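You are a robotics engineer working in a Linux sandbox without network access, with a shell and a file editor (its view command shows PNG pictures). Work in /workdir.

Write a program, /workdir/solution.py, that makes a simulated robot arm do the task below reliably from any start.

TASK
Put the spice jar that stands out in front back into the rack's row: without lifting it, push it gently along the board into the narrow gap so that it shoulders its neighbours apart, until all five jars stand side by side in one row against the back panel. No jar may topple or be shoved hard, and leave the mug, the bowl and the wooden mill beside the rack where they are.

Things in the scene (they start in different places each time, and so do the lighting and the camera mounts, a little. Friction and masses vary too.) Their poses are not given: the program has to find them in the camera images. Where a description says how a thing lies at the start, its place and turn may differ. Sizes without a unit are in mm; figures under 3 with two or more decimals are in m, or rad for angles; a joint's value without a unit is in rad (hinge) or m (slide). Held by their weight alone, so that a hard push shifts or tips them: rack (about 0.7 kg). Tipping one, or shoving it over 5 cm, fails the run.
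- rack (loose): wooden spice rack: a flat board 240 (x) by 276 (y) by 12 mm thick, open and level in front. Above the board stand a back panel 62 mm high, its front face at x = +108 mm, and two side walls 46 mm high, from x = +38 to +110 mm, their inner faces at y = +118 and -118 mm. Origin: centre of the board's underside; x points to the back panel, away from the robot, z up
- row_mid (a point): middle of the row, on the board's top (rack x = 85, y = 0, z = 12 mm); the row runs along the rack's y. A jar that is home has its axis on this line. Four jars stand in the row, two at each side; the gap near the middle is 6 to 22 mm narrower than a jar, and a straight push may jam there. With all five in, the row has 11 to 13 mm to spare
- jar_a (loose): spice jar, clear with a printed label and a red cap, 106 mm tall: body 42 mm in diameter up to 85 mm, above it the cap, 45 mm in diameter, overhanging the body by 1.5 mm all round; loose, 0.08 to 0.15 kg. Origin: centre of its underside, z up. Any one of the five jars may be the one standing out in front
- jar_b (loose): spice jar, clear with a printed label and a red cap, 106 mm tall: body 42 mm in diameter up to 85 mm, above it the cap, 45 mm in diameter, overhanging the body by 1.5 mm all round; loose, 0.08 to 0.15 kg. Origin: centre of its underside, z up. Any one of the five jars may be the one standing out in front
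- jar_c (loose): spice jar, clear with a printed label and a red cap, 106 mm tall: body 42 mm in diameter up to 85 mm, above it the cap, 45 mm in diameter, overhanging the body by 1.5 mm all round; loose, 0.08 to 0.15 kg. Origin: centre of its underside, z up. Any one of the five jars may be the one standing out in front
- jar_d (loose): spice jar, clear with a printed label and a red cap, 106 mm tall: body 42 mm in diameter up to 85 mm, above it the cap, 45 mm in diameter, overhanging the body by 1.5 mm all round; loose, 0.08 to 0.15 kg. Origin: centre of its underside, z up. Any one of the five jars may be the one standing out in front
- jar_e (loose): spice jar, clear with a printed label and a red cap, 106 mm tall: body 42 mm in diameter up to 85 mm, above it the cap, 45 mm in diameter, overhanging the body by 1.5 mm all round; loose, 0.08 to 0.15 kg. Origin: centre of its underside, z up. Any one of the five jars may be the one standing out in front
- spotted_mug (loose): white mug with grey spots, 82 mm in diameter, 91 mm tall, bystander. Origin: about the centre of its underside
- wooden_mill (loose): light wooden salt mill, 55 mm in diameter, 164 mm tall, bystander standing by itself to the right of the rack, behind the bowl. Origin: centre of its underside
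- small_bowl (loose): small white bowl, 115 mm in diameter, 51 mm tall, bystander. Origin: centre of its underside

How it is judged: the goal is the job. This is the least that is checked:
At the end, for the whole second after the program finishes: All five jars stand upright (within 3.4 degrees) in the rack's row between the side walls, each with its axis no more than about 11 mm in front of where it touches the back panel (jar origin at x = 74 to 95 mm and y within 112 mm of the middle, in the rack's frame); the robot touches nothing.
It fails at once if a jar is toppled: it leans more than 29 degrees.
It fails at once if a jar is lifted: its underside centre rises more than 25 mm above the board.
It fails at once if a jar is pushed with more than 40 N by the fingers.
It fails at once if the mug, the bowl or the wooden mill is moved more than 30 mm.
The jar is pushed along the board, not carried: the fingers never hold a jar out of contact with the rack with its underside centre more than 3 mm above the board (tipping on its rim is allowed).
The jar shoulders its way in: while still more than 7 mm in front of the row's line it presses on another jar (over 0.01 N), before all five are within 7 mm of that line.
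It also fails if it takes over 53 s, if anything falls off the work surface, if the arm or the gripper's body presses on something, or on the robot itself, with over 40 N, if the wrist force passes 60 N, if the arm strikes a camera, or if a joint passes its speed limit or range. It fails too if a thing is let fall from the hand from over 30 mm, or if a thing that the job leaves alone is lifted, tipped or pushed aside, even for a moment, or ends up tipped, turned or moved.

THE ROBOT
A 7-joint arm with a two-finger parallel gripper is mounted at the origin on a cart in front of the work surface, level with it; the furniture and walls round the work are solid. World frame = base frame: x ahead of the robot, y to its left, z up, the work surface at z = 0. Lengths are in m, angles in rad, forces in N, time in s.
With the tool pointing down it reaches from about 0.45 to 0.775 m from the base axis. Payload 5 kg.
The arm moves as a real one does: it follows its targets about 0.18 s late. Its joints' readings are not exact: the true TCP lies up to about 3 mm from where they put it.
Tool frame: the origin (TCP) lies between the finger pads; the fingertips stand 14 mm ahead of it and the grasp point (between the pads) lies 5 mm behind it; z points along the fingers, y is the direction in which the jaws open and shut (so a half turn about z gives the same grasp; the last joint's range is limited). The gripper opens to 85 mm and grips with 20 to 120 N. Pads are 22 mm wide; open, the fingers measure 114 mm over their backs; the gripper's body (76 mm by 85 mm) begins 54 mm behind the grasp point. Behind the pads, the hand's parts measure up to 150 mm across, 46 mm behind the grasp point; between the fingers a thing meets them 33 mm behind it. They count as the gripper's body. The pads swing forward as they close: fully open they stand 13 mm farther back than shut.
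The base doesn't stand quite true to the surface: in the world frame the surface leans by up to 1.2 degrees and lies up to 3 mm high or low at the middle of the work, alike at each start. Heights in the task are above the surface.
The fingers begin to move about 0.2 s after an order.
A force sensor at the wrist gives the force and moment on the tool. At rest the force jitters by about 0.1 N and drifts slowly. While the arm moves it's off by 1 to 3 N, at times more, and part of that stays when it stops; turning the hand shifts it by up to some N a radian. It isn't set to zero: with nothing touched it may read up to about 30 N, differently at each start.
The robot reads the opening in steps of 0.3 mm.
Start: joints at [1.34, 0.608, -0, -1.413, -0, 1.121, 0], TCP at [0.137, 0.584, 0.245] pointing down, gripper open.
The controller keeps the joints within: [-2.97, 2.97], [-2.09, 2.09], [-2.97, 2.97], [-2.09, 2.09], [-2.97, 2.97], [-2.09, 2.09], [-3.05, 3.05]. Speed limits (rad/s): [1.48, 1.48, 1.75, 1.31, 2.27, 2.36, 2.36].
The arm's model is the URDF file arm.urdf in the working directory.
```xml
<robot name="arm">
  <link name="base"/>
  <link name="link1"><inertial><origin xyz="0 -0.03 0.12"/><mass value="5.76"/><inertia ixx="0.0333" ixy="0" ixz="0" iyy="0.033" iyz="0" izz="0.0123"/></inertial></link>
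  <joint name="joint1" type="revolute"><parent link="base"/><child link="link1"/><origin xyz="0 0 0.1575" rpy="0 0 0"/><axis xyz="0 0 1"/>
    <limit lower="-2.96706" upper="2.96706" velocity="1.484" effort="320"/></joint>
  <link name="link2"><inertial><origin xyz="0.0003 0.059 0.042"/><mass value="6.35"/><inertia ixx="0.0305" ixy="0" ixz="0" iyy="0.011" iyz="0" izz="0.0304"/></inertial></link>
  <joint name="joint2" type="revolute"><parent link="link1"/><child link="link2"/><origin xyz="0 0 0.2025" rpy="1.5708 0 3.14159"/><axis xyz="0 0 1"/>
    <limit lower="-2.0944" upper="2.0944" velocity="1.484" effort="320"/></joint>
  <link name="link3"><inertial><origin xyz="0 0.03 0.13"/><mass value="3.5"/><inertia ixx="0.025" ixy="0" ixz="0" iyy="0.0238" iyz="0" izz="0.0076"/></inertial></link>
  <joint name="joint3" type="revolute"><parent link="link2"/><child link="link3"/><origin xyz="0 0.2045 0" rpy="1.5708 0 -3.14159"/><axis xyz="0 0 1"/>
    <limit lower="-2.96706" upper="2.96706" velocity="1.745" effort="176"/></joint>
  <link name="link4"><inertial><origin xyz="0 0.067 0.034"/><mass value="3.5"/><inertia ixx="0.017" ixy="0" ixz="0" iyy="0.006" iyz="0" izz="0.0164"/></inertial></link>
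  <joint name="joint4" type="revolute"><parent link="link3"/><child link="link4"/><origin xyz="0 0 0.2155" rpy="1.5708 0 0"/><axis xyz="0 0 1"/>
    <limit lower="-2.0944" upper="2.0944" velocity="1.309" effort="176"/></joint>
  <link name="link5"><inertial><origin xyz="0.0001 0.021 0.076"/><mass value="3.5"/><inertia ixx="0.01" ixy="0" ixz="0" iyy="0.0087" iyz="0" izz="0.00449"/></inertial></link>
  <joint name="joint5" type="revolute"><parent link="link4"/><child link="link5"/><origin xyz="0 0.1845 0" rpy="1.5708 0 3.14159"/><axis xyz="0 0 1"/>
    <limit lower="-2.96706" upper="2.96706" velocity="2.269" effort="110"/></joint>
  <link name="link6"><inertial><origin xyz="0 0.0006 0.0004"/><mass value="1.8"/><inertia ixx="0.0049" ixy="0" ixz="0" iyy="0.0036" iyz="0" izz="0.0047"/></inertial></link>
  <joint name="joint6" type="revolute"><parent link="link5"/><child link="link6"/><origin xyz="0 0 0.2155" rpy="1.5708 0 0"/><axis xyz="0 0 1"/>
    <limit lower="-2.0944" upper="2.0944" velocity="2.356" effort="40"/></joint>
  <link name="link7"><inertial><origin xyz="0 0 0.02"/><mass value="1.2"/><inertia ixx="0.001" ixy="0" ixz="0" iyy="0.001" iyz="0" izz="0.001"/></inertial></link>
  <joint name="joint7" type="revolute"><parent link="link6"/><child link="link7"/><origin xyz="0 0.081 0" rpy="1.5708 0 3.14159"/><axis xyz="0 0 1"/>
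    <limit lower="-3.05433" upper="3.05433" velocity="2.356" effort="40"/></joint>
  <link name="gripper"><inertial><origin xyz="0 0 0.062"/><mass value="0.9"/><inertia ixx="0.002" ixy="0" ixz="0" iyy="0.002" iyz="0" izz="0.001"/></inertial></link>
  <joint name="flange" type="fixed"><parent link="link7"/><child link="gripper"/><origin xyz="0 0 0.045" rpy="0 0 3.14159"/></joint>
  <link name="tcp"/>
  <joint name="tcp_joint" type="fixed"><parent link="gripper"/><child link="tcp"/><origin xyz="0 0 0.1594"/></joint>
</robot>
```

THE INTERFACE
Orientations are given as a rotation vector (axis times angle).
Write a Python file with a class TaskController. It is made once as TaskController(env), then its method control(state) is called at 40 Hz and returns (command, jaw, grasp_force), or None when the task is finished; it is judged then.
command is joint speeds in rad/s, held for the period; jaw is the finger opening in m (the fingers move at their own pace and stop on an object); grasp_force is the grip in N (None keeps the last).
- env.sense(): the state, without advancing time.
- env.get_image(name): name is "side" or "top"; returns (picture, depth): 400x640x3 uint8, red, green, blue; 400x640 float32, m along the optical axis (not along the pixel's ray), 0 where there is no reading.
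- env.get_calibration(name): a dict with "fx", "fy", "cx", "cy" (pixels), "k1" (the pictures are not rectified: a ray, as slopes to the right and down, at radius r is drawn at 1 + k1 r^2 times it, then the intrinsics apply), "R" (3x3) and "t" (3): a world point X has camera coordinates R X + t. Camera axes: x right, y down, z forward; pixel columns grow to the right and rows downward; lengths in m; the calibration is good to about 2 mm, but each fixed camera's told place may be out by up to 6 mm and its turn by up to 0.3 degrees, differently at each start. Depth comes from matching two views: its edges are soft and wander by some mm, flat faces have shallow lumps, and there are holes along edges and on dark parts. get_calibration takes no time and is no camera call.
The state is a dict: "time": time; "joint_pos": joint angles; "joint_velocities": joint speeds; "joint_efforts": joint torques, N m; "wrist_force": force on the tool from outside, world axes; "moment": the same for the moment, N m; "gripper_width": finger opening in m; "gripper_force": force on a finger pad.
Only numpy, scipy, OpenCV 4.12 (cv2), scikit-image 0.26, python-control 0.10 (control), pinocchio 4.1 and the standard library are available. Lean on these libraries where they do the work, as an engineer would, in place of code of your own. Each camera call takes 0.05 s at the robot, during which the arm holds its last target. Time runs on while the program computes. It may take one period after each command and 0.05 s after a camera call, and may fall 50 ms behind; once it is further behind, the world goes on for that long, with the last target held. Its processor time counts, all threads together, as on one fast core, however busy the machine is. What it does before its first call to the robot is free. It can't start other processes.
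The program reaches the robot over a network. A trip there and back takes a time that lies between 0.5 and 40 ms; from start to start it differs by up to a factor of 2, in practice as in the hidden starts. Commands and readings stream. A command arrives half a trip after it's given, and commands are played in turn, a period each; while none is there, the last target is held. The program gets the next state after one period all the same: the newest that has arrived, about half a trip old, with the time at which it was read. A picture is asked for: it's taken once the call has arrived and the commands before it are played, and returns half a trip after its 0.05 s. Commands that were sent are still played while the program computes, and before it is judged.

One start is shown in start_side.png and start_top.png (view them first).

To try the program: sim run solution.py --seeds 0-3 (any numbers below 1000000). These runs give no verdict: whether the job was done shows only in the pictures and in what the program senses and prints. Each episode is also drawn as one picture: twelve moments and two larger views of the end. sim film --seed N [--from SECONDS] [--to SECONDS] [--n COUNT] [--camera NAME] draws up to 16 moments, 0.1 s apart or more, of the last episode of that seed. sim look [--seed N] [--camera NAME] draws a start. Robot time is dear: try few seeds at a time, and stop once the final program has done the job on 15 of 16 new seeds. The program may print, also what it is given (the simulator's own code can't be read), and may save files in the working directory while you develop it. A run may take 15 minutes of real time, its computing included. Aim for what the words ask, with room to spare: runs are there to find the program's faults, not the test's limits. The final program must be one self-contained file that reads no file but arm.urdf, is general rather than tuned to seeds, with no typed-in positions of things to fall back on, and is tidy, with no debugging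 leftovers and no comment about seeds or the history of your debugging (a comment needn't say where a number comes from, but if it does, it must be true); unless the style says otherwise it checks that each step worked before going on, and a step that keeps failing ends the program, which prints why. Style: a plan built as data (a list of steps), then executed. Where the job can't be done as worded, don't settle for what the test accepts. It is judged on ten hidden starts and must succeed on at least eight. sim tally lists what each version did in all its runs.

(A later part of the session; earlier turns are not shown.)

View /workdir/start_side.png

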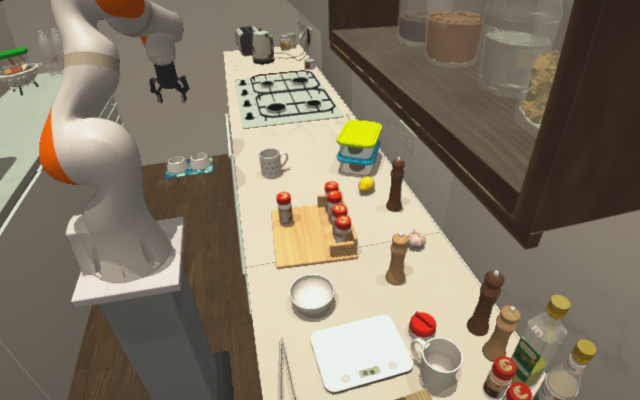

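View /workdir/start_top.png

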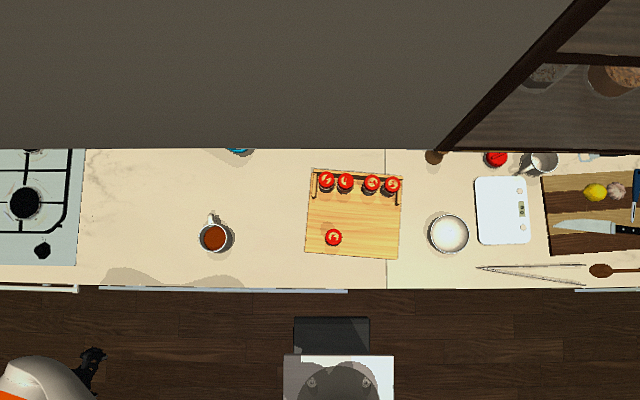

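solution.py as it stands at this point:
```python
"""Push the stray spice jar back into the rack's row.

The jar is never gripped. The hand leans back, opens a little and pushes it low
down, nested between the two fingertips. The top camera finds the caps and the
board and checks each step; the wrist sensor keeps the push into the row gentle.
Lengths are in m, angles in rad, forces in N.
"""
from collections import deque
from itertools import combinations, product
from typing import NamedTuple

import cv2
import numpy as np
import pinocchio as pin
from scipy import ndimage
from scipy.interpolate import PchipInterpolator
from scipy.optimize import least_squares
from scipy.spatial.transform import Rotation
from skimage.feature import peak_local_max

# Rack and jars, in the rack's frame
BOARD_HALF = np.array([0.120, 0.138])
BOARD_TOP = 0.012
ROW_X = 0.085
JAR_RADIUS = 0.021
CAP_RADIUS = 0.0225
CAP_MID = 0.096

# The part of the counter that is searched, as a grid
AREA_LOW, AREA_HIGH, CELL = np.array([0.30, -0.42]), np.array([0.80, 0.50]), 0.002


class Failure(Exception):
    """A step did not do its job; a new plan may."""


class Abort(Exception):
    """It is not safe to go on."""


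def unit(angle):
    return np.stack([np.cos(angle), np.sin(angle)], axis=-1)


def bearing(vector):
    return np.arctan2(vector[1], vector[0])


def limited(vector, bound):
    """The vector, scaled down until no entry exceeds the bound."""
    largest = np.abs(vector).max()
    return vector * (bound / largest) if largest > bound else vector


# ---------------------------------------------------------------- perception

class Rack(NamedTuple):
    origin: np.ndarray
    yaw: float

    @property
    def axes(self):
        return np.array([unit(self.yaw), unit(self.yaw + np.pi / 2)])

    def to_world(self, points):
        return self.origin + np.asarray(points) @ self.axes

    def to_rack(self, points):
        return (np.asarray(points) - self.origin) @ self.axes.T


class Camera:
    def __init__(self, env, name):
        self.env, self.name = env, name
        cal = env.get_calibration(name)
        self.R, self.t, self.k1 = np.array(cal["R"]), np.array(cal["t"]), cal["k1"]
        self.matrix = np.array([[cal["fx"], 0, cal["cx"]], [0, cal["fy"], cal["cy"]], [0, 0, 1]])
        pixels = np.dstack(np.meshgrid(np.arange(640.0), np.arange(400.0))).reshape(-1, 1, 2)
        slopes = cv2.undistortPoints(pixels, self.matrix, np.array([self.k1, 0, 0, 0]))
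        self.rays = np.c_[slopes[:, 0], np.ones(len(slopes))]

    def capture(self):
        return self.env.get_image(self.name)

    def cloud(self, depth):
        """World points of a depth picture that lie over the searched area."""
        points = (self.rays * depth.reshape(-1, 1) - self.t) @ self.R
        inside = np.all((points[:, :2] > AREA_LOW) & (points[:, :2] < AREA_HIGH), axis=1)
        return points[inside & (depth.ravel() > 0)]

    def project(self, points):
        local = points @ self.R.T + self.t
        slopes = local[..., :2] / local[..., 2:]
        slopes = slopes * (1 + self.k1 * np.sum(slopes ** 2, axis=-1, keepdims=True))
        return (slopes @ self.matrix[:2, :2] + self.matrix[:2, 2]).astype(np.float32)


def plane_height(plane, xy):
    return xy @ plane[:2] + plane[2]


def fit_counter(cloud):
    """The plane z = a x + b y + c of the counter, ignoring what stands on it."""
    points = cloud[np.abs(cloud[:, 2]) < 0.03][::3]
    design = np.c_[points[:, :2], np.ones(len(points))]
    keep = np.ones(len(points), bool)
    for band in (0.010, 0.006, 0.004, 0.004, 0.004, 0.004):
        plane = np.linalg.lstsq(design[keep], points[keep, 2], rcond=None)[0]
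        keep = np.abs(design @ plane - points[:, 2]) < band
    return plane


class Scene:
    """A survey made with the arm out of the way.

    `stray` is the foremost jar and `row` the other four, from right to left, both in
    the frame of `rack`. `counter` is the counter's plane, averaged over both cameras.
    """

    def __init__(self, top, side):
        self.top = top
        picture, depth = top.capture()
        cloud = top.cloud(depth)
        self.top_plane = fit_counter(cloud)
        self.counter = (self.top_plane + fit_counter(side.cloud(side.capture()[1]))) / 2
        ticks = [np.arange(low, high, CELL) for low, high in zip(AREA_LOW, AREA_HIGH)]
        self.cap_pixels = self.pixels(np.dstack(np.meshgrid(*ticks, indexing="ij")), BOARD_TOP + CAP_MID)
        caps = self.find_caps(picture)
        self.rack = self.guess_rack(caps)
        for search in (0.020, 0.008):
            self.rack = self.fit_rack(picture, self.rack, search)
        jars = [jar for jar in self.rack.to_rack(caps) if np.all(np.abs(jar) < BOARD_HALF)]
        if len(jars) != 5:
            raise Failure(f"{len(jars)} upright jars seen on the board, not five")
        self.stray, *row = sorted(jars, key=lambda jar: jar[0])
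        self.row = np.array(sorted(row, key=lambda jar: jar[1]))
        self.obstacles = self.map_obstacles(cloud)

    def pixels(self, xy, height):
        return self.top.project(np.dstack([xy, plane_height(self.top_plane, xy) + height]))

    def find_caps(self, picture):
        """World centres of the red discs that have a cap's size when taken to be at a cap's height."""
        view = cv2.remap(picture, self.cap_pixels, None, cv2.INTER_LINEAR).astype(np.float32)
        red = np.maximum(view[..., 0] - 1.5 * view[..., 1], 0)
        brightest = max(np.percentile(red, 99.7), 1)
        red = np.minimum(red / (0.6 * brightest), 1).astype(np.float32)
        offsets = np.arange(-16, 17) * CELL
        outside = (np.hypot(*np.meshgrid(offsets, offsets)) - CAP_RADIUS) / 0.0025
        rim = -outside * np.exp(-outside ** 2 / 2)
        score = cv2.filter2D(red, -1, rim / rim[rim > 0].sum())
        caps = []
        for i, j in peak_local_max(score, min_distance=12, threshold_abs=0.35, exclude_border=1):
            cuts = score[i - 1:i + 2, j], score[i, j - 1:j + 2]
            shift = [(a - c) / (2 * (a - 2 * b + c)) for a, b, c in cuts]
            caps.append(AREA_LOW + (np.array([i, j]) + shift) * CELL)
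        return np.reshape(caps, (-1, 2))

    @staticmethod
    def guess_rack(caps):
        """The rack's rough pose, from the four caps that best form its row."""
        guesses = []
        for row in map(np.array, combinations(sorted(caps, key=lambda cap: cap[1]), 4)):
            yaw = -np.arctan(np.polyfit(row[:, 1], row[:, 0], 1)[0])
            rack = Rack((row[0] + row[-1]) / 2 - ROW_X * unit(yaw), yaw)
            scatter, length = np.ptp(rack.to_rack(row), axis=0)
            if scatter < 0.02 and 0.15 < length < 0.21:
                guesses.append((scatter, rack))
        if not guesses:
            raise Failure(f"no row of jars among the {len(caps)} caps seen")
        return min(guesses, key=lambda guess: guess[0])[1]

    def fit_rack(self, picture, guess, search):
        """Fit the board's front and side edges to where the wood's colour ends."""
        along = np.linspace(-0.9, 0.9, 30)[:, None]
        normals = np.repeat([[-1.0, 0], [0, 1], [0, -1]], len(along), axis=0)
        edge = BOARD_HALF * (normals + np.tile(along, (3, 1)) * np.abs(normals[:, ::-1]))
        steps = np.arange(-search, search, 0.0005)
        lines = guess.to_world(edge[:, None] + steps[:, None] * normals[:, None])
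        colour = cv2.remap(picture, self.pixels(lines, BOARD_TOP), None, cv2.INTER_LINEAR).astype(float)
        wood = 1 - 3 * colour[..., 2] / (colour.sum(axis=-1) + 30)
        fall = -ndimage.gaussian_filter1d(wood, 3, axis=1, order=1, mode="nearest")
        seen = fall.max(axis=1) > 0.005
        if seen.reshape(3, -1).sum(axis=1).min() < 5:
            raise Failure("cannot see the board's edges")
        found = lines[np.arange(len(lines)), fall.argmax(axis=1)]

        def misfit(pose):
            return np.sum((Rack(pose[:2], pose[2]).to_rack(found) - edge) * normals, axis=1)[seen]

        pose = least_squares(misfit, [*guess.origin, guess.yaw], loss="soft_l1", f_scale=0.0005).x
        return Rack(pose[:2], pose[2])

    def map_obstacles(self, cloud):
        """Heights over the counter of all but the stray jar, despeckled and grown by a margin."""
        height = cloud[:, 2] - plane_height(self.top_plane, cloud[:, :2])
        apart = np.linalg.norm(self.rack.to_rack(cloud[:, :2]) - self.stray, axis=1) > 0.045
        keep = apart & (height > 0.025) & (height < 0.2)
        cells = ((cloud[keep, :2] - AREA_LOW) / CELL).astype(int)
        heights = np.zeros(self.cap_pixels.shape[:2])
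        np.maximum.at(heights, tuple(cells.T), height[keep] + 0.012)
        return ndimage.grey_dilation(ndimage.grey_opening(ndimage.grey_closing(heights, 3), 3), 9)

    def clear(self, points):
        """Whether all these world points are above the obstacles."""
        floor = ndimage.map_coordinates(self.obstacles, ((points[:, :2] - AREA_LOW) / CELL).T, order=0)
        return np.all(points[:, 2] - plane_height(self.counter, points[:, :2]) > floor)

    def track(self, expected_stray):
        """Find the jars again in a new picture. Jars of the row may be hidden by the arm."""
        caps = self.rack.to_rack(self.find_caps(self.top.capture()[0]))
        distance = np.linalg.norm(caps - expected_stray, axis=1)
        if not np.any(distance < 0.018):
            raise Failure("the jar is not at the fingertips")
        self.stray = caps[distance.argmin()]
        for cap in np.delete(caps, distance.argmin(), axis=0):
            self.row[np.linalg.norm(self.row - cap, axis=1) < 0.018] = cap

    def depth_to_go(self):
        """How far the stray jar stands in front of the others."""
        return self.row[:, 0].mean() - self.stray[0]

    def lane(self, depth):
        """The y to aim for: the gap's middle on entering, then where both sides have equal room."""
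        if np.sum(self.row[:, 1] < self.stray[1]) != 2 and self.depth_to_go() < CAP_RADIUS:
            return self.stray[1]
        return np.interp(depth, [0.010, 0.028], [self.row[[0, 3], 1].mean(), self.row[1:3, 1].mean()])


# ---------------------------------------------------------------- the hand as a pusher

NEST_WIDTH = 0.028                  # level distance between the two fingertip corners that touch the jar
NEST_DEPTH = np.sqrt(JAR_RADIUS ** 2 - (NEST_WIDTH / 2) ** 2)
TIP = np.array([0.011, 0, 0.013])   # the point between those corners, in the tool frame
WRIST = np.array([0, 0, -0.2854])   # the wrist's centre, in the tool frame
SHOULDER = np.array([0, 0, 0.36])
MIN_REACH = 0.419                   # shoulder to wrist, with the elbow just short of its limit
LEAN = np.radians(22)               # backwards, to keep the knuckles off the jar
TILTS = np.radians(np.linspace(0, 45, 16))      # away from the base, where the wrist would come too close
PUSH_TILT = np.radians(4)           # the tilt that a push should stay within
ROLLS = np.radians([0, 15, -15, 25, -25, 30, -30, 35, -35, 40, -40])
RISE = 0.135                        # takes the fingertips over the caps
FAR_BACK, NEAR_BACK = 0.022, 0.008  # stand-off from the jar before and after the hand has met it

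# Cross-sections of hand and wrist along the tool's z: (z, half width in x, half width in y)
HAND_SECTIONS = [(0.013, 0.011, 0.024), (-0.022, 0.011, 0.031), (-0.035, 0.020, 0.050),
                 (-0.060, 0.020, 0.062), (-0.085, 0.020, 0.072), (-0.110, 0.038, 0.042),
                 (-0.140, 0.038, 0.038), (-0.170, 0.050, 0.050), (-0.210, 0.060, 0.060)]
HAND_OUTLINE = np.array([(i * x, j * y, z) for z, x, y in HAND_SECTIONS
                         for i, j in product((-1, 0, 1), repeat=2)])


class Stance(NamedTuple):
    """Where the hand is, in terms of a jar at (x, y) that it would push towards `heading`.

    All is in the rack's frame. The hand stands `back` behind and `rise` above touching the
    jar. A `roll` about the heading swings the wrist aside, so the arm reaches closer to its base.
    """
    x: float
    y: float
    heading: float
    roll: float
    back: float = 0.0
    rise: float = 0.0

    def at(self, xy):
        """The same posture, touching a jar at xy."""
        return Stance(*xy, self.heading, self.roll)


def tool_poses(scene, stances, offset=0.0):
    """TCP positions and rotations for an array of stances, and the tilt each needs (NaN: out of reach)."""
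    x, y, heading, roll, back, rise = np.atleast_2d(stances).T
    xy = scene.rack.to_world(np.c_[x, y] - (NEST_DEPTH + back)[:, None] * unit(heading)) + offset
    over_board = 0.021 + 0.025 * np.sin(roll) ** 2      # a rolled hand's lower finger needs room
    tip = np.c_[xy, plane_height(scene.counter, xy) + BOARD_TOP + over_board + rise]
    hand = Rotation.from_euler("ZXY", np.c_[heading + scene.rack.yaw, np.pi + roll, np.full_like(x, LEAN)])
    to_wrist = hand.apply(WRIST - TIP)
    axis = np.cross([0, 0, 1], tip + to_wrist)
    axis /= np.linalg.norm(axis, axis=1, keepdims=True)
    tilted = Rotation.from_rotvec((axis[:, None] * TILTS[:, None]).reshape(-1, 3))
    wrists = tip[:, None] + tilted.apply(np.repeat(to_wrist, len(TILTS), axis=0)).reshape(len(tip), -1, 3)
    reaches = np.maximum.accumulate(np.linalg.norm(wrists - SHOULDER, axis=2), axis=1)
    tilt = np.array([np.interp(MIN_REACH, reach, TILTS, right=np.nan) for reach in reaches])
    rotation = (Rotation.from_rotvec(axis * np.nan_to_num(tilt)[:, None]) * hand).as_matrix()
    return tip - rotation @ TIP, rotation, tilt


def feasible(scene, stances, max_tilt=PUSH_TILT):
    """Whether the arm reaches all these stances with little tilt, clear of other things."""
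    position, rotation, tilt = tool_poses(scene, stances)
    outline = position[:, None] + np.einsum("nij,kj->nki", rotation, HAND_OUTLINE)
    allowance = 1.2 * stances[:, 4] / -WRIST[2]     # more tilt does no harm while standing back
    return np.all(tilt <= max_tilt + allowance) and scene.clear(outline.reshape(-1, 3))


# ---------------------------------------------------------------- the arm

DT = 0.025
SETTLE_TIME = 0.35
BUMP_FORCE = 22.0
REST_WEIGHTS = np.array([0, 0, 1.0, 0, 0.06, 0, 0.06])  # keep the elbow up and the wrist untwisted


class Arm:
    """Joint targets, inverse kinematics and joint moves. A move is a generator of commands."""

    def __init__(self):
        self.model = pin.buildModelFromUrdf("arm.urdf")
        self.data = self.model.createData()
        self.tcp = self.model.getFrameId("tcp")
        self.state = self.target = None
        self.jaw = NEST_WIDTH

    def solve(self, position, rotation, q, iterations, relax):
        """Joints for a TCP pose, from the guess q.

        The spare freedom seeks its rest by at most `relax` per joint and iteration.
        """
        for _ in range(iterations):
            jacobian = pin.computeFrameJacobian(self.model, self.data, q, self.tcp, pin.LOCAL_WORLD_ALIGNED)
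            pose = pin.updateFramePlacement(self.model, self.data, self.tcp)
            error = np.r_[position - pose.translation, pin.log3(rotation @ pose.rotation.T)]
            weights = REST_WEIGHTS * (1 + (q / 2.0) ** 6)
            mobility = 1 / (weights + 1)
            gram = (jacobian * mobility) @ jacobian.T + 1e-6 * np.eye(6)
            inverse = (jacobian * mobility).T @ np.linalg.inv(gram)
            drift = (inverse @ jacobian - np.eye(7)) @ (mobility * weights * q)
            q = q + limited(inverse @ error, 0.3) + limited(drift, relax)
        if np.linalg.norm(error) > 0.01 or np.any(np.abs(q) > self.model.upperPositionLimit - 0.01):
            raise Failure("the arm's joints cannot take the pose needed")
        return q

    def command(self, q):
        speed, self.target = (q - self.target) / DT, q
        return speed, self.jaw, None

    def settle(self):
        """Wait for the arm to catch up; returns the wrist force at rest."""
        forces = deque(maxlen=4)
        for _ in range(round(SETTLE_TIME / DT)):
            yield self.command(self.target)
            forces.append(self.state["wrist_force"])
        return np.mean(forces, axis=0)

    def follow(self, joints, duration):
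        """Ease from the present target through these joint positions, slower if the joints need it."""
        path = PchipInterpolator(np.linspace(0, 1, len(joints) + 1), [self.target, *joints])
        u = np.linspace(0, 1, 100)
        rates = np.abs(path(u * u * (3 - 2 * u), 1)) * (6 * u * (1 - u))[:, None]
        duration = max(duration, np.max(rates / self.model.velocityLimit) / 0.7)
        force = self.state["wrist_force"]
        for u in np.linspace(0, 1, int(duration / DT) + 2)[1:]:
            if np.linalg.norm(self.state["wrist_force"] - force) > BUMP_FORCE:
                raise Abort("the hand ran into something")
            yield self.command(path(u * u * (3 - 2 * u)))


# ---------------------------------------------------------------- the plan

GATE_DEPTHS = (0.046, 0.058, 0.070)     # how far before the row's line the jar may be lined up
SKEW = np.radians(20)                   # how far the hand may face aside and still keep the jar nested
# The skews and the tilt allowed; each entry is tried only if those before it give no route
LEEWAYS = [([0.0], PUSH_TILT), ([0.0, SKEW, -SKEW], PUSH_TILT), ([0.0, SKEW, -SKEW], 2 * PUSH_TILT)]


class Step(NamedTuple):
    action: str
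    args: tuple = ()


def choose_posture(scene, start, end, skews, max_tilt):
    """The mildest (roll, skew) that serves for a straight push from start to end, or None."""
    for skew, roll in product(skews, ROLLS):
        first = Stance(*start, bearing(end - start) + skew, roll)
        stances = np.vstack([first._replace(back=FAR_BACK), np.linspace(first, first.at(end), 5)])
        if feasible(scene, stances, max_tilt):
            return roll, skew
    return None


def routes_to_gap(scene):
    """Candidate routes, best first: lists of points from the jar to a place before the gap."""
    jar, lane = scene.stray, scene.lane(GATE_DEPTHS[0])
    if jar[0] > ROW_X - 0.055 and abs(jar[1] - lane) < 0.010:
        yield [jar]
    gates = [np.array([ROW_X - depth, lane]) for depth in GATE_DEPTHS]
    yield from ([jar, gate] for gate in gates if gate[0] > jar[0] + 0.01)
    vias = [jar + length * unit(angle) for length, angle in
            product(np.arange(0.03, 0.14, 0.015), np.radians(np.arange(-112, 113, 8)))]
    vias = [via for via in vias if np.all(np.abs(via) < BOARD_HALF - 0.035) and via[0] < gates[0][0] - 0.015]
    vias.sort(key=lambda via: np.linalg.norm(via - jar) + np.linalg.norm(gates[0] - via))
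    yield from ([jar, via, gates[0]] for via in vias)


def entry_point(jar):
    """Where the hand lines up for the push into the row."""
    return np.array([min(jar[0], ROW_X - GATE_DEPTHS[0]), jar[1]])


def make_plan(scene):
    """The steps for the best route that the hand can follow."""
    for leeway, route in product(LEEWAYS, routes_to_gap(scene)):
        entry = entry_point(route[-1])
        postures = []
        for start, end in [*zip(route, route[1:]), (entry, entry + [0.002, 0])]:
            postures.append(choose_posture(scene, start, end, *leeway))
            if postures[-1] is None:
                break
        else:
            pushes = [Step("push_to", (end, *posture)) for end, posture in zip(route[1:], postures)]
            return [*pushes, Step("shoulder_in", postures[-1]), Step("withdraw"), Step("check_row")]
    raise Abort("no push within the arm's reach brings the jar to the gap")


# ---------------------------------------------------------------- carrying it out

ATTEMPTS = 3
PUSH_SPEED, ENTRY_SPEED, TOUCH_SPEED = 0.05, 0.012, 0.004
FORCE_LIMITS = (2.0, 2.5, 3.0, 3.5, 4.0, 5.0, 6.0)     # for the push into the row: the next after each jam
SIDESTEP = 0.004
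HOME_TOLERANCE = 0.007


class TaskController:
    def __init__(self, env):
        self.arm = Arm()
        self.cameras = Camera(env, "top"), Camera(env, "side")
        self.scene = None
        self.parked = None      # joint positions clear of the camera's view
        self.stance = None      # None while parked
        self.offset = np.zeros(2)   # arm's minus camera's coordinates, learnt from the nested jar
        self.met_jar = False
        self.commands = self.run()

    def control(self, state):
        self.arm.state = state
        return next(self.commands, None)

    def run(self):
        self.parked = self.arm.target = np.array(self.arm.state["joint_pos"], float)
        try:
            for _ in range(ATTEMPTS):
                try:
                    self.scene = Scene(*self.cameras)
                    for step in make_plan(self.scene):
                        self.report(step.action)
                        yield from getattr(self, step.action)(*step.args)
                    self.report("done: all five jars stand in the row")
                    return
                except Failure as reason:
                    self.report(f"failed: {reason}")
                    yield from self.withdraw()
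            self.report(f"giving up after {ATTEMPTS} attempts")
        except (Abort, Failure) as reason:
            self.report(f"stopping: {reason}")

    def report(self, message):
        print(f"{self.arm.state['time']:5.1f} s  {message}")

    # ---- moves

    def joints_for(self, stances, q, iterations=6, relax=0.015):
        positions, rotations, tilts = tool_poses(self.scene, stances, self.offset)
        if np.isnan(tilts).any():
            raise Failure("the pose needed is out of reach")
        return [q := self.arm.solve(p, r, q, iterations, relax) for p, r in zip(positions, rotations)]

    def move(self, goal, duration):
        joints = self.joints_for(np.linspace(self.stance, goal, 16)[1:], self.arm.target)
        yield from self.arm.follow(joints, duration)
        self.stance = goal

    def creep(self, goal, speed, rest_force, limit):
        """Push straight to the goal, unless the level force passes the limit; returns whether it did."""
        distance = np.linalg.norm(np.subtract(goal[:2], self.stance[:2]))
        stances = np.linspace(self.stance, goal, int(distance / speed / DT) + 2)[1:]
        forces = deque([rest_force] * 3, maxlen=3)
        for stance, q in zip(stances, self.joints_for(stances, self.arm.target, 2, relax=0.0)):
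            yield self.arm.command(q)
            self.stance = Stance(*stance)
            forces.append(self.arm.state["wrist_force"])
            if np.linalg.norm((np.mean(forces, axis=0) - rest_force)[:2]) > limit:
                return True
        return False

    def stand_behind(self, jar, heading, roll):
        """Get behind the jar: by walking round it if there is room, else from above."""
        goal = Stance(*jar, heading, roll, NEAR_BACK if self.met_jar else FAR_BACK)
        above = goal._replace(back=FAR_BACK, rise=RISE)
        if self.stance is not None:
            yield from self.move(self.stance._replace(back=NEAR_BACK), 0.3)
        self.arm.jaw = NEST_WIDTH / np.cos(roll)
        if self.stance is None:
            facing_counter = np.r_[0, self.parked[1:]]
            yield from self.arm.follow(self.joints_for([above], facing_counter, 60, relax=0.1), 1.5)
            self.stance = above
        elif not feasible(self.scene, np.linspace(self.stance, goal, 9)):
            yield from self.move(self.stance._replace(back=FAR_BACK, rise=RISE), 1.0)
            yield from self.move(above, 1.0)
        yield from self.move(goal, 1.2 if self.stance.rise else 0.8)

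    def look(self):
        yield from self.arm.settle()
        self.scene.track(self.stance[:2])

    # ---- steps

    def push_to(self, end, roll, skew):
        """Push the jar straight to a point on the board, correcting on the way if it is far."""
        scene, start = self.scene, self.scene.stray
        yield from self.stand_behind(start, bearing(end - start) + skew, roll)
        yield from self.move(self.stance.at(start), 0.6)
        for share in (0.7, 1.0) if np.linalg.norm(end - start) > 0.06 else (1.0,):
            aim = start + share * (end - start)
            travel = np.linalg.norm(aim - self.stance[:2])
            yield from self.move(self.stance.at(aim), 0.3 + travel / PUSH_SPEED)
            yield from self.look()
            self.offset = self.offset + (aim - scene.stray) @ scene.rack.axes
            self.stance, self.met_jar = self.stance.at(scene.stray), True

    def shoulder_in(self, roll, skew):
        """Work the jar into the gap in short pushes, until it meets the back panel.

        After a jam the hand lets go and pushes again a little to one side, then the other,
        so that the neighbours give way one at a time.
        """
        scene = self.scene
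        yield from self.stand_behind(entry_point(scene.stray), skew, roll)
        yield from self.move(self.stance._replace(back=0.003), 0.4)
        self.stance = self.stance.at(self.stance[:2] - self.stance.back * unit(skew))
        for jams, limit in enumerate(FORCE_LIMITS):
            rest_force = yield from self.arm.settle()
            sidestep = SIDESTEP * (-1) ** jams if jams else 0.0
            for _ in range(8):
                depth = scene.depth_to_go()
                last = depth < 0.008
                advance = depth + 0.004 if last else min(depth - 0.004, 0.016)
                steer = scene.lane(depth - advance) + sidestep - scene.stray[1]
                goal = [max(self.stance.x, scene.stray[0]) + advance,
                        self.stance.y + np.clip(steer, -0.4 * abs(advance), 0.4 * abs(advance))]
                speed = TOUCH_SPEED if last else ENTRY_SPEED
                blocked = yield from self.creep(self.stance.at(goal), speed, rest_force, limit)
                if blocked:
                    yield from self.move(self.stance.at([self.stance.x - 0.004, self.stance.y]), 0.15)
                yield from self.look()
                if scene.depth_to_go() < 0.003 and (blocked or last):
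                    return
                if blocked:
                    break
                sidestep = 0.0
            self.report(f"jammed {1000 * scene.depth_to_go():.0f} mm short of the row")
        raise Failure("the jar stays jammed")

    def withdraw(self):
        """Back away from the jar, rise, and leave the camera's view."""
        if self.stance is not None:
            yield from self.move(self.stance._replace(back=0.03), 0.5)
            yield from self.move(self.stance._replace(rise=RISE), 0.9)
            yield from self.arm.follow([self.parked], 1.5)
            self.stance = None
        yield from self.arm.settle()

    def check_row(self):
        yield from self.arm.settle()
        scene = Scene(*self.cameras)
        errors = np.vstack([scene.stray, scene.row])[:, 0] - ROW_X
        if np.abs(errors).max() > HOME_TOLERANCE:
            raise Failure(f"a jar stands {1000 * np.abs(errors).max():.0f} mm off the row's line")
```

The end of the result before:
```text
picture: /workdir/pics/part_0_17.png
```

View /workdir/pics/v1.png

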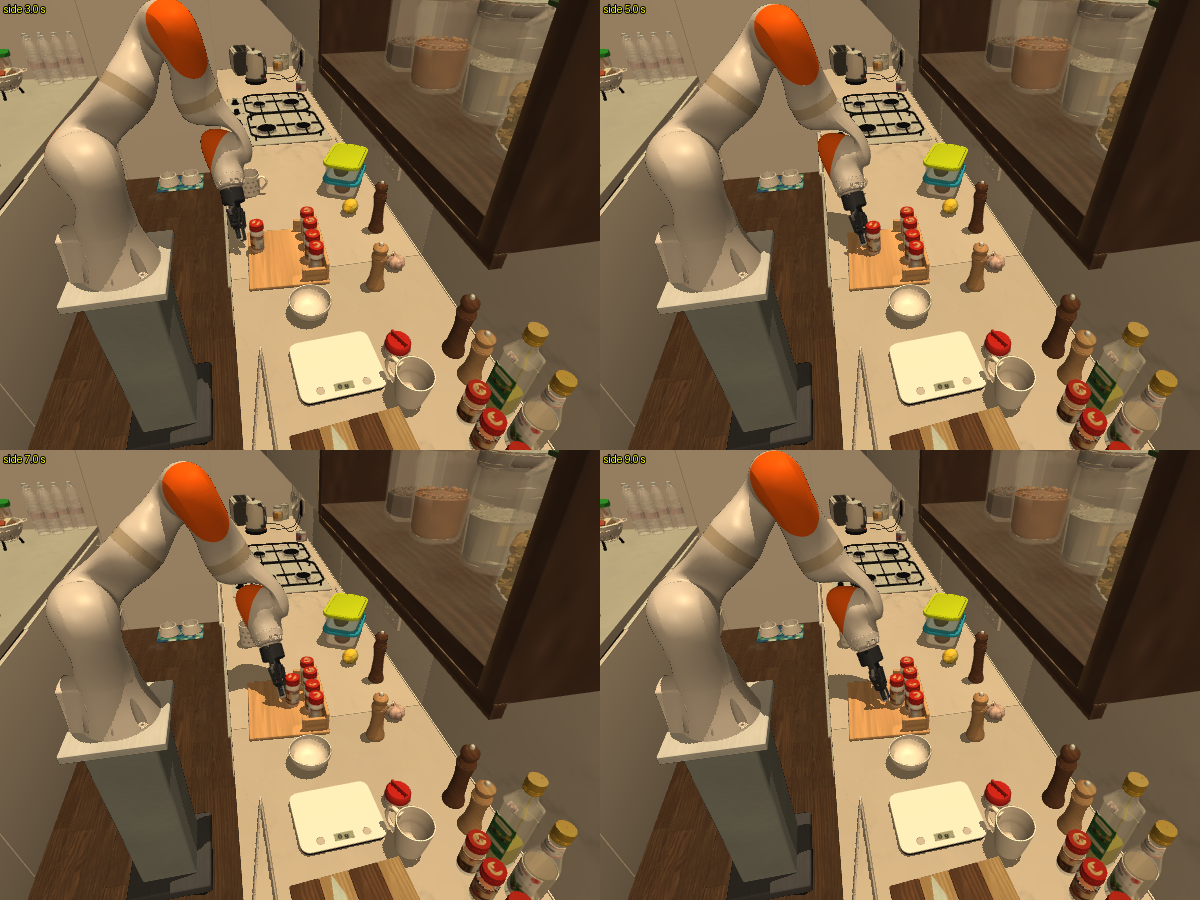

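```bash
cd /workdir; python - <<'E'
s=open('solution.py').read()
def rep(a,b):
    global s
    assert s.count(a)==1,a
    s=s.replace(a,b)
rep("""        yield from self.move(self.stance._replace(back=0.003), 0.4)
        self.stance = self.stance.at(self.stance[:2] - self.stance.back * unit(skew))
""","""        yield from self.glide(scene.stray - 0.003 * unit(skew))
""")
rep("""            travel = np.linalg.norm(aim - self.stance[:2])
            yield from self.move(self.stance.at(aim), 0.3 + travel / PUSH_SPEED)
""","""            yield from self.glide(aim)
""")
rep("        yield from self.move(self.stance.at(start), 0.6)\n","        yield from self.glide(start)\n")
rep('''    def creep(self''','''    def glide(self, xy):
        """Move level, in the present posture, to where the hand touches a jar at xy."""
        travel = np.linalg.norm(xy - self.stance[:2]) + self.stance.back
        yield from self.move(self.stance.at(xy), 0.3 + travel / PUSH_SPEED)

    def creep(self''')
rep("self.offset = self.offset + (aim - scene.stray) @ scene.rack.axes","self.offset = limited(self.offset + (aim - scene.stray) @ scene.rack.axes, MAX_OFFSET)")
rep("SIDESTEP = 0.004\n","SIDESTEP = 0.004\nMAX_OFFSET = 0.014      # the most by which camera and arm can be believed to disagree\n")
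rep("""                    yield from self.withdraw()
            self.report(f"giving""","""                    yield from self.withdraw()
                    self.met_jar = False
            self.report(f"giving""")
open('solution.py','w').write(s)
E
cat solution.py part_dbg.py > fa.py; cat >> fa.py <<'E'
_lane=Scene.lane;J=[0];_r=TaskController.report
def rep(c,m):
    J[0]+='jammed' in m;_r(c,m)
TaskController.report=rep
Scene.lane=lambda s,d:_lane(s,d)+(0.014 if not J[0] else 0)
E
cat solution.py part_dbg.py > fb.py; cat >> fb.py <<'E'
_t=Scene.track;J=[0]
def tr(s,e):
    _t(s,e)
    if s.stray[0]>.065 and not J[0]: J[0]=1;raise Failure('injected')
Scene.track=tr
LEEWAYS[:]=[([SKEW],2*PUSH_TILT),([-SKEW],2*PUSH_TILT)]
ROLLS=np.radians([-40,40])
_I=TaskController.__init__
def ii(c,e): _I(c,e);c.offset=np.array([0.,.003])
TaskController.__init__=ii
E
sim run fa.py --seeds 1; sim run fb.py --seeds 4
```

```text
seed 1: ran (20.97 s, 0.11 s of it while the program computed)
  peaks (forces smoothed over 0.04 s; joint_speed as a share of its limit): {'wrist_N': 3.19, 'joint_speed': 0.69}
  printed:
      survey rack [575.1 176.4] 12.9 jar [-47.6 -34.2] rowx [83.3 83.8 84.6 83.8] y [-93.9 -37.2  33.   90.4]
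      0.0 s  push_to
      t6.1 jar [12.5  1.3] hand [13.  -1.9] rowx [83.3 83.9 84.6 83.8] y [-93.9 -37.2  32.9  90.4] off [0. 0.] hd/roll/tilt [28.  0.  0.] F 0
      t7.3 jar [39.  11.9] hand [39.  11.9] rowx [83.3 83.8 84.8 83.8] y [-93.9 -37.2  33.1  90.4] off [ 1.2 -3. ] hd/roll/tilt [28.  0.  0.] F 0
      7.3 s  shoulder_in
      t11.5 jar [54.9 11.8] hand [55.  11.9] rowx [83.3 83.8 87.7 83.8] y [-93.9 -37.2  42.7  90.8] off [ 1.3 -3. ] hd/roll/tilt [0. 0. 0.] F 1.0
      t13.2 jar [75.5  5.7] hand [71.  13.5] rowx [83.3 84.4 87.6 83.9] y [-93.9 -38.3  48.6  93.3] off [ 1.3 -3. ] hd/roll/tilt [0. 0. 0.] F 1.6
      t14.5 jar [85.8  5. ] hand [80.8 15.6] rowx [83.3 85.  87.3 83.6] y [-93.9 -40.   49.4  94.1] off [ 1.3 -3. ] hd/roll/tilt [0. 0. 0.] F 0.8
      t15.8 jar [87.6  4.9] hand [79.5 16. ] rowx [83.6 85.2 87.5 83.7] y [-93.8 -40.   49.5  94.1] off [ 1.3 -3. ] hd/roll/tilt [0. 0. 0.] F 2.4
     15.8 s  withdraw
     19.1 s  check_row
      survey rack [575.4 176.5] 12.8 jar [83.2 94.2] rowx [83.2 84.9 87.3 87. ] y [-93.7 -39.9   5.1  49.6]
     19.5 s  done: all five jars stand in the row
seed 1 drawn, picture: /workdir/pics/film_14_1.png
1 run
seed 4: ran (30.27 s, 0.18 s of it while the program computed)
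  peaks (forces smoothed over 0.04 s; joint_speed as a share of its limit): {'wrist_N': 3.47, 'joint_speed': 0.69}
  printed:
      survey rack [492.5 -36.7] -12.2 jar [7.  3.8] rowx [85.7 83.9 85.3 84.4] y [-91.7 -37.1  36.7  90.2]
      0.0 s  push_to
      t5.0 jar [32.7  3.5] hand [39.  -0.2] rowx [85.7 83.9 85.3 84.4] y [-91.7 -37.1  36.7  90.2] off [0. 3.] hd/roll/tilt [ 13. -40.   0.] F 0
      5.0 s  shoulder_in
      t11.4 jar [49.3  1.8] hand [48.7 -1.2] rowx [85.7 83.9 85.4 84.4] y [-91.7 -37.1  36.8  90.2] off [ 5.4 -1.9] hd/roll/tilt [ 20. -40.   2.] F 0.7
     13.3 s  failed: injected
      survey rack [492.4 -36.7] -12.2 jar [66.2 -0.3] rowx [85.7 86.3 86.7 84.4] y [-91.8 -40.7  39.6  90.2]
     16.7 s  shoulder_in
      t23.1 jar [82.1 -2.9] hand [81.8 -1.8] rowx [85.7 87.6 86.5 84.4] y [-92.1 -47.1  41.6  90.5] off [ 5.4 -1.9] hd/roll/tilt [ 20. -40.   0.] F 0.6
      t25.1 jar [86.7 -2.1] hand [83.3 -0.4] rowx [85.8 87.4 86.7 84.5] y [-92.3 -48.1  42.2  90.5] off [ 5.4 -1.9] hd/roll/tilt [ 20. -40.   0.] F 2.2
     25.1 s  withdraw
     28.5 s  check_row
      survey rack [492.6 -36.8] -12.2 jar [84.4 90.4] rowx [85.6 87.2 86.5 86.6] y [-92.4 -48.2  -2.1  42.2]
     28.9 s  done: all five jars stand in the row
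seed 4 drawn, picture: /workdir/pics/film_15_4.png
1 run
```

```bash
cd /workdir; cat solution.py part_dbg.py > fa.py; echo "FORCE_LIMITS=(0.45,0.5,0.6,2.,3.)" >> fa.py; sim run fa.py --seeds 5
cat > tl.py <<'E'
import pickle,numpy as np,cv2
from solution import *
import solution
np.set_printoptions(precision=1,suppress=True,linewidth=200)
d=pickle.load(open('data/g3_917.pkl','rb'))
class Env:
    def get_calibration(s,n): return d[n+'_cal']
    def get_image(s,n): return (IM if n=='top' else None),d[n][0][1]
e=Env();t,sd=Camera(e,'top'),Camera(e,'side')
pk=solution.peak_local_max
def p2(sc,**k):
    k['threshold_abs']=.15;P=pk(sc,**k);print('  scores',np.array([sc[i,j] for i,j in P])*100,end=' ');k['threshold_abs']=.35;return pk(sc,**k)
solution.peak_local_max=p2
for s in range(11,41):
    IM=cv2.imread(f'looks/{s}.png')[...,::-1].copy()
    try:
        S=Scene(t,sd);print(s,S.stray*1e3,S.row[:,0]*1e3,S.row[[0,3],1]*1e3,[np.degrees(a.args[-2:]).round().tolist() for a in []])
    except Failure as x: print(s,x)
E
python tl.py
```

```text
seed 5: ran (25.47 s, 0.11 s of it while the program computed)
  peaks (forces smoothed over 0.04 s; joint_speed as a share of its limit): {'wrist_N': 2.74, 'joint_speed': 0.69}
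  printed:
      survey rack [596.2  76.8] -6.3 jar [-57.1 -23.4] rowx [85.3 85.6 83.8 83.9] y [-93.1 -35.   41.4  91.5]
      0.1 s  push_to
      t6.0 jar [12.6 -8. ] hand [10.2 -4.8] rowx [85.3 85.6 83.8 83.9] y [-93.1 -35.   41.4  91.5] off [0. 0.] hd/roll/tilt [15.  0.  0.] F 0
      t7.3 jar [39.5  3.2] hand [39.   3.2] rowx [85.4 85.6 83.8 83.9] y [-93.1 -35.   41.4  91.5] off [-2.   3.4] hd/roll/tilt [15.  0.  0.] F 0
      7.3 s  shoulder_in
      t10.0 jar [39.6  3.2] hand [33.7  3.2] rowx [85.3 85.6 83.8 83.8] y [-93.1 -35.   41.4  91.5] off [-2.6  3.5] hd/roll/tilt [0. 0. 0.] F 0.5
     10.0 s  jammed 45 mm short of the row
      t12.0 jar [45.5  1. ] hand [42.3  0.9] rowx [85.3 85.6 83.8 83.9] y [-93.1 -35.   41.4  91.5] off [-2.6  3.5] hd/roll/tilt [0. 0. 0.] F 0.7
     12.0 s  jammed 39 mm short of the row
      t14.4 jar [61.5  5.3] hand [61.5  6. ] rowx [85.3 85.8 85.9 83.8] y [-93.1 -35.3  42.9  91.6] off [-2.6  3.5] hd/roll/tilt [0. 0. 0.] F 0.4
      t15.6 jar [67.1  4. ] hand [63.9  3.6] rowx [85.3 86.9 86.9 83.8] y [-93.1 -36.8  43.7  91.7] off [-2.6  3.5] hd/roll/tilt [0. 0. 0.] F 0.7
     15.6 s  jammed 19 mm short of the row
      t17.9 jar [82.7 -0.9] hand [81.7 -2.2] rowx [85.3 89.  86.9 83.8] y [-93.5 -45.3  43.7  91.7] off [-2.6  3.5] hd/roll/tilt [0. 0. 0.] F 0.7
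      t20.2 jar [88.2 -1.8] hand [84.6 -2.3] rowx [85.3 88.8 86.9 83.9] y [-93.5 -46.6  43.8  91.7] off [-2.6  3.5] hd/roll/tilt [0. 0. 0.] F 2.0
     20.2 s  withdraw
     23.7 s  check_row
      survey rack [596.2  76.9] -6.3 jar [83.7 91.6] rowx [85.2 88.4 88.1 86.8] y [-93.6 -46.8  -1.9  43.7]
     24.1 s  done: all five jars stand in the row
seed 5 drawn, picture: /workdir/pics/film_16_5.png
1 run
  scores [92.9 87.8 85.3 84.6 81.6 37.2] 11 [-80.4 -53.3] [88.3 88.4 89.3 86.6] [-92.2  94.5] []
  scores [88.6 87.7 86.1 84.7 82.  20.6 16.4] 12 [-41.9  57.6] [80.6 79.  82.6 80.1] [-90.9  88.3] []
  scores [95.  90.  88.9 88.3 87. ] 13 [-81.6 -14. ] [84.  82.1 85.4 81.9] [-93.2  96. ] []
  scores [92.7 86.5 85.2 83.8 80.6] 14 [-47.9 -49.4] [86.4 87.7 86.8 87.2] [-92.3  92.5] []
  scores [91.6 90.2 89.9 88.8 86.9] 15 [-60.4  43.1] [87.9 88.3 87.7 88. ] [-92.5  93.4] []
  scores [92.  87.5 87.4 87.  86.5 16. ] 16 [-50.7 -20. ] [82.7 80.8 80.2 82.4] [-92.5  88.9] []
  scores [92.9 90.8 89.9 88.9 87.2 22.4] 17 [-87.3  39.4] [86.1 84.  86.5 84.4] [-95.8  90.5] []
  scores [89.2 88.5 88.1 88.  87.6 43. ] 18 [-57.8 -27.9] [82.4 82.9 80.8 83. ] [-89.1  91.6] []
  scores [91.6 90.5 89.1 85.7 85.2 18.5] 19 [-54.6  66.9] [80.3 80.  80.1 80.1] [-90.2  92.1] []
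  scores [91.8 91.5 89.7 86.  83.4] 20 [-57.4  51.6] [81.1 79.1 80.9 79.5] [-95.9  87.6] []
  scores [91.1 88.3 87.9 87.3 85.6 33. ] 21 [-67.2 -36.2] [80.8 83.9 83.6 82.2] [-93.3  92. ] []
  scores [90.5 90.1 89.8 89.6 87.8 19.4] 22 [-28.9  63.7] [79.3 79.7 78.  79.4] [-92.9  91.6] []
  scores [92.4 89.3 87.7 86.6 86.5 26.3] 23 [-78.9  82.8] [80.9 79.3 82.5 82.5] [-93.2  88.8] []
  scores [92.6 92.1 90.4 88.5 88.2 17.7] 24 [-54.8  31. ] [82.2 85.3 83.9 82.6] [-93.6  93. ] []
  scores [89.7 88.9 87.8 84.9 84.8 24.2] 25 [-79.9 -95.4] [82.3 81.6 80.6 80.5] [-93.3  85.8] []
  scores [92.9 89.5 89.2 87.1 85.7] 26 [-64.2  41.1] [83.3 84.8 83.3 83.9] [-90.3  91.2] []
  scores [92.1 87.5 87.3 86.8 86.6 19.6] 27 [-77.3  22.4] [81.4 82.2 80.1 82.6] [-93.5  89.5] []
  scores [92.5 88.2 87.8 87.4 84.1] 28 [-27.8 -38.9] [85.6 87.9 86.8 85. ] [-93.6  90.8] []
  scores [90.1 89.8 89.2 88.5 84. ] 29 [-50.1 -17.9] [84.7 85.1 81.1 81.3] [-92.   89.3] []
  scores [92.4 92.3 92.1 90.8 88.9 17.3] 30 [-66.8  58.6] [81.8 82.8 80.8 82.4] [-92.1  90.4] []
  scores [91.1 90.4 86.8 86.2 82.2 17.3] 31 [-71.2  45.2] [81.4 83.4 84.6 83.8] [-94.9  85.2] []
  scores [92.  88.3 88.3 88.1 86.2 25.4 15.9] 32 [-69.6  36. ] [82.8 83.5 84.5 84.2] [-94.6  92.1] []
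  scores [91.1 90.5 89.3 88.2 88.  15.2] 33 [-63.3 -19. ] [84.7 81.9 82.  83.4] [-92.6  91.9] []
  scores [93.5 92.5 91.6 91.6 90.7] 34 [-58.4 -76.9] [84.  83.2 82.  81.8] [-94.9  92.6] []
  scores [90.3 87.9 87.6 86.  85.6] 35 [ -2.2 -12.4] [81.9 86.  85.3 82.8] [-93.6  88.6] []
  scores [93.  92.1 91.2 89.8 88.7 17.7] 36 [-50.2  52.1] [84.1 85.7 84.2 85.7] [-91.1  92.2] []
  scores [89.7 87.9 86.8 85.6 84.3 15.9] 37 [-59.9  10.9] [81.  81.3 81.3 81.9] [-92.5  89.5] []
  scores [91.4 91.2 91.1 89.4 87.8 19.2 16.3] 38 [-21.5  98.8] [86.9 87.9 86.7 88.6] [-93.4  91.6] []
  scores [91.1 89.2 87.6 84.4 82.6 26.5 19.5] 39 [-74.   64.9] [81.9 80.  82.9 81.1] [-88.3  93.8] []
  scores [91.1 88.3 87.8 87.7 87.3 17.5] 40 [-81.4  29.9] [86.9 88.3 87.5 88.1] [-89.9  96.7] []
```

```bash
cd /workdir; python - <<'E'
s=open('solution.py').read()
def rep(a,b):
    global s
    assert s.count(a)==1,a
    s=s.replace(a,b)
rep("threshold_abs=0.35","threshold_abs=0.5")
rep("BUMP_FORCE = 22.0\n","BUMP_FORCE, BUMP_TIME = 18.0, 0.3   # a change this sudden is a collision, not the sensor's shifting zero\n")
rep('''        force = self.state["wrist_force"]
''','''        forces = deque(maxlen=round(BUMP_TIME / DT))
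''')
rep('''            if np.linalg.norm(self.state["wrist_force"] - force) > BUMP_FORCE:''','''            forces.append(self.state["wrist_force"])
            if np.linalg.norm(forces[-1] - forces[0]) > BUMP_FORCE:''')
a=s.index("    def check_row")
s=s[:a]+'''    def check_row(self):
        """Survey the rack afresh: all five jars must be on the row's line, between the walls."""
        scene = Scene(*self.cameras)
        jars = np.vstack([scene.stray, scene.row])
        x, y = np.round(1000 * jars[np.argsort(jars[:, 1])]).astype(int).T
        shift = 1000 * np.linalg.norm(scene.rack.origin - self.scene.rack.origin)
        self.report(f"caps at x = {x}, y = {y} mm in the rack, which moved {shift:.1f} mm")
        if np.any(np.abs(jars - [ROW_X, 0]) > HOME_TOLERANCE):
            raise Failure("not all the jars are in the row")
'''
rep("HOME_TOLERANCE = 0.007","HOME_TOLERANCE = (0.007, 0.105)     # about the middle of the row, in x and y")
rep('''                    self.report("done: all five jars stand in the row")''','''                    self.report("done: all five jars are in the row")''')
rep('''        """Push straight to the goal, unless the level force passes the limit; returns whether it did."""''','''        """Push straight to the goal; stop early and return True if the level force passes the limit."""''')
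open('solution.py','w').write(s)
E
OMP_NUM_THREADS=1 python mc.py 5 10; sim run solution.py --seeds 1000-1007 | grep -v -e withdraw -e check_row -e drawn
```

```text
seed 1000: stopped at 20.13 s: the program stopped with an error, or used up its computing time (20.13 s, 0.17 s of it while the program computed)
  peaks (forces smoothed over 0.04 s; joint_speed as a share of its limit): {'wrist_N': 2.55, 'joint_speed': 0.69}
  printed:
    Traceback (most recent call last):
      File "/workdir/solution.py", line 440, in control
        return next(self.commands, None)
      File "/workdir/solution.py", line 450, in run
        yield from getattr(self, step.action)(*step.args)
    TypeError: 'NoneType' object is not iterable
      0.1 s  push_to
      6.8 s  shoulder_in
     20.0 s  caps at x = [83 87 87 86 84], y = [-93 -46  -2  43  90] mm in the rack, which moved 0.3 mm
seed 1001: stopped at 22.03 s: the program stopped with an error, or used up its computing time (22.03 s, 0.23 s of it while the program computed)
  peaks (forces smoothed over 0.04 s; joint_speed as a share of its limit): {'wrist_N': 3.21, 'joint_speed': 0.69}
  printed:
    Traceback (most recent call last):
      File "/workdir/solution.py", line 440, in control
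        return next(self.commands, None)
      File "/workdir/solution.py", line 450, in run
        yield from getattr(self, step.action)(*step.args)
    TypeError: 'NoneType' object is not iterable
      0.1 s  push_to
      7.5 s  shoulder_in
     21.9 s  caps at x = [85 88 88 88 84], y = [-93 -47  -2  43  90] mm in the rack, which moved 0.1 mm
seed 1002: stopped at 24.82 s: the program stopped with an error, or used up its computing time (24.82 s, 0.19 s of it while the program computed)
  peaks (forces smoothed over 0.04 s; joint_speed as a share of its limit): {'wrist_N': 3.6, 'joint_speed': 0.69}
  printed:
    Traceback (most recent call last):
      File "/workdir/solution.py", line 440, in control
        return next(self.commands, None)
      File "/workdir/solution.py", line 450, in run
        yield from getattr(self, step.action)(*step.args)
    TypeError: 'NoneType' object is not iterable
      0.1 s  push_to
      8.8 s  shoulder_in
     24.7 s  caps at x = [82 88 88 87 84], y = [-93 -45   0  44  91] mm in the rack, which moved 0.2 mm
seed 1003: stopped at 20.75 s: the program stopped with an error, or used up its computing time (20.75 s, 0.23 s of it while the program computed)
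  peaks (forces smoothed over 0.04 s; joint_speed as a share of its limit): {'wrist_N': 2.75, 'joint_speed': 0.69}
  printed:
    Traceback (most recent call last):
      File "/workdir/solution.py", line 440, in control
        return next(self.commands, None)
      File "/workdir/solution.py", line 450, in run
        yield from getattr(self, step.action)(*step.args)
    TypeError: 'NoneType' object is not iterable
      0.1 s  push_to
      7.0 s  shoulder_in
     20.6 s  caps at x = [85 88 87 87 85], y = [-94 -46  -1  43  92] mm in the rack, which moved 0.3 mm
seed 1004: stopped at 20.87 s: the program stopped with an error, or used up its computing time (20.87 s, 0.07 s of it while the program computed)
  peaks (forces smoothed over 0.04 s; joint_speed as a share of its limit): {'wrist_N': 3.32, 'joint_speed': 0.69}
  printed:
    Traceback (most recent call last):
      File "/workdir/solution.py", line 440, in control
        return next(self.commands, None)
      File "/workdir/solution.py", line 450, in run
        yield from getattr(self, step.action)(*step.args)
    TypeError: 'NoneType' object is not iterable
      0.0 s  push_to
      7.2 s  shoulder_in
     20.8 s  caps at x = [86 87 88 88 86], y = [-94 -45  -1  44  92] mm in the rack, which moved 0.2 mm
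seed 1005: stopped at 21.73 s: the program stopped with an error, or used up its computing time (21.73 s)
  peaks (forces smoothed over 0.04 s; joint_speed as a share of its limit): {'wrist_N': 3.01, 'joint_speed': 0.69}
  printed:
    Traceback (most recent call last):
      File "/workdir/solution.py", line 440, in control
        return next(self.commands, None)
      File "/workdir/solution.py", line 450, in run
        yield from getattr(self, step.action)(*step.args)
    TypeError: 'NoneType' object is not iterable
      0.0 s  push_to
      8.0 s  shoulder_in
     21.6 s  caps at x = [86 88 88 88 86], y = [-95 -46  -1  44  93] mm in the rack, which moved 0.2 mm
seed 1006: stopped at 21.89 s: the program stopped with an error, or used up its computing time (21.89 s)
  peaks (forces smoothed over 0.04 s; joint_speed as a share of its limit): {'wrist_N': 3.0, 'joint_speed': 0.69}
  printed:
    Traceback (most recent call last):
      File "/workdir/solution.py", line 440, in control
        return next(self.commands, None)
      File "/workdir/solution.py", line 450, in run
        yield from getattr(self, step.action)(*step.args)
    TypeError: 'NoneType' object is not iterable
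      0.0 s  push_to
      7.6 s  shoulder_in
     21.8 s  caps at x = [83 86 87 87 85], y = [-93 -46  -2  43  90] mm in the rack, which moved 0.3 mm
seed 1007: stopped at 20.89 s: the program stopped with an error, or used up its computing time (20.89 s, 0.07 s of it while the program computed)
  peaks (forces smoothed over 0.04 s; joint_speed as a share of its limit): {'wrist_N': 3.21, 'joint_speed': 0.69}
  printed:
    Traceback (most recent call last):
      File "/workdir/solution.py", line 440, in control
        return next(self.commands, None)
      File "/workdir/solution.py", line 450, in run
        yield from getattr(self, step.action)(*step.args)
    TypeError: 'NoneType' object is not iterable
      0.1 s  push_to
      6.8 s  shoulder_in
     20.8 s  caps at x = [86 88 88 89 86], y = [-94 -45   0  45  94] mm in the rack, which moved 0.1 mm
8 run
Traceback (most recent call last):
  File "/workdir/mc.py", line 31, in <module>
    while (c:=C.control(dict(time=t,joint_pos=q,wrist_force=np.zeros(3)))) is not None:
              ~~~~~~~~~^^^^^^^^^^^^^^^^^^^^^^^^^^^^^^^^^^^^^^^^^^^^^^^^^^
  File "/workdir/solution.py", line 440, in control
    return next(self.commands, None)
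  File "/workdir/solution.py", line 450, in run
    yield from getattr(self, step.action)(*step.args)
TypeError: 'NoneType' object is not iterable
```

```bash
cd /workdir; python - <<'E'
s=open('solution.py').read()
def rep(a,b):
    global s
    assert s.count(a)==1,a
    s=s.replace(a,b)
rep('''            self.stance = None
        yield from self.arm.settle()
''','''            self.stance = None
''')
rep("        scene = Scene(*self.cameras)\n        jars","        scene = yield from self.survey()\n        jars")
rep("self.scene = Scene(*self.cameras)","self.scene = yield from self.survey()")
rep('''    def look(self):''','''    def survey(self):
        yield from self.arm.settle()
        return Scene(*self.cameras)

    def look(self):''')
open('solution.py','w').write(s)
s=open('mc.py').read()
rep("            A=C.arm;","            if C.scene is None: continue\n            A=C.arm;")
open('mc.py','w').write(s)
E
OMP_NUM_THREADS=1 python mc.py 5 10 && sim run solution.py --seeds 2000-2003 | grep -v -e withdraw -e check_row
```

```text
[21.825  23.9025 26.625 ]
seed 2000: ran (21.22 s, 0.07 s of it while the program computed)
  peaks (forces smoothed over 0.04 s; joint_speed as a share of its limit): {'wrist_N': 3.32, 'joint_speed': 0.69}
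  printed:
      0.4 s  push_to
      7.0 s  shoulder_in
     19.8 s  caps at x = [85 89 88 88 86], y = [-95 -47  -2  43  92] mm in the rack, which moved 0.1 mm
     19.8 s  done: all five jars are in the row
seed 2001: ran (21.91 s, 0.12 s of it while the program computed)
  peaks (forces smoothed over 0.04 s; joint_speed as a share of its limit): {'wrist_N': 3.55, 'joint_speed': 0.69}
  printed:
      0.5 s  push_to
      7.5 s  shoulder_in
     20.5 s  caps at x = [84 87 87 87 84], y = [-93 -46  -2  43  90] mm in the rack, which moved 0.2 mm
     20.5 s  done: all five jars are in the row
seed 2002: ran (23.48 s, 0.08 s of it while the program computed)
  peaks (forces smoothed over 0.04 s; joint_speed as a share of its limit): {'wrist_N': 3.02, 'joint_speed': 0.68}
  printed:
      0.4 s  push_to
      7.8 s  shoulder_in
     22.1 s  caps at x = [85 88 88 87 86], y = [-94 -47  -2  43  90] mm in the rack, which moved 0.4 mm
     22.1 s  done: all five jars are in the row
seed 2003: ran (21.84 s, 0.08 s of it while the program computed)
  peaks (forces smoothed over 0.04 s; joint_speed as a share of its limit): {'wrist_N': 2.89, 'joint_speed': 0.69}
  printed:
      0.4 s  push_to
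      7.3 s  shoulder_in
     20.4 s  caps at x = [84 88 88 87 88], y = [-95 -47  -2  42  90] mm in the rack, which moved 0.2 mm
     20.4 s  done: all five jars are in the row
seed 2000 drawn, picture: /workdir/pics/film_28_2000.png
seed 2001 drawn, picture: /workdir/pics/film_28_2001.png
seed 2002 drawn, picture: /workdir/pics/film_28_2002.png
seed 2003 drawn, picture: /workdir/pics/film_28_2003.png
4 run
```

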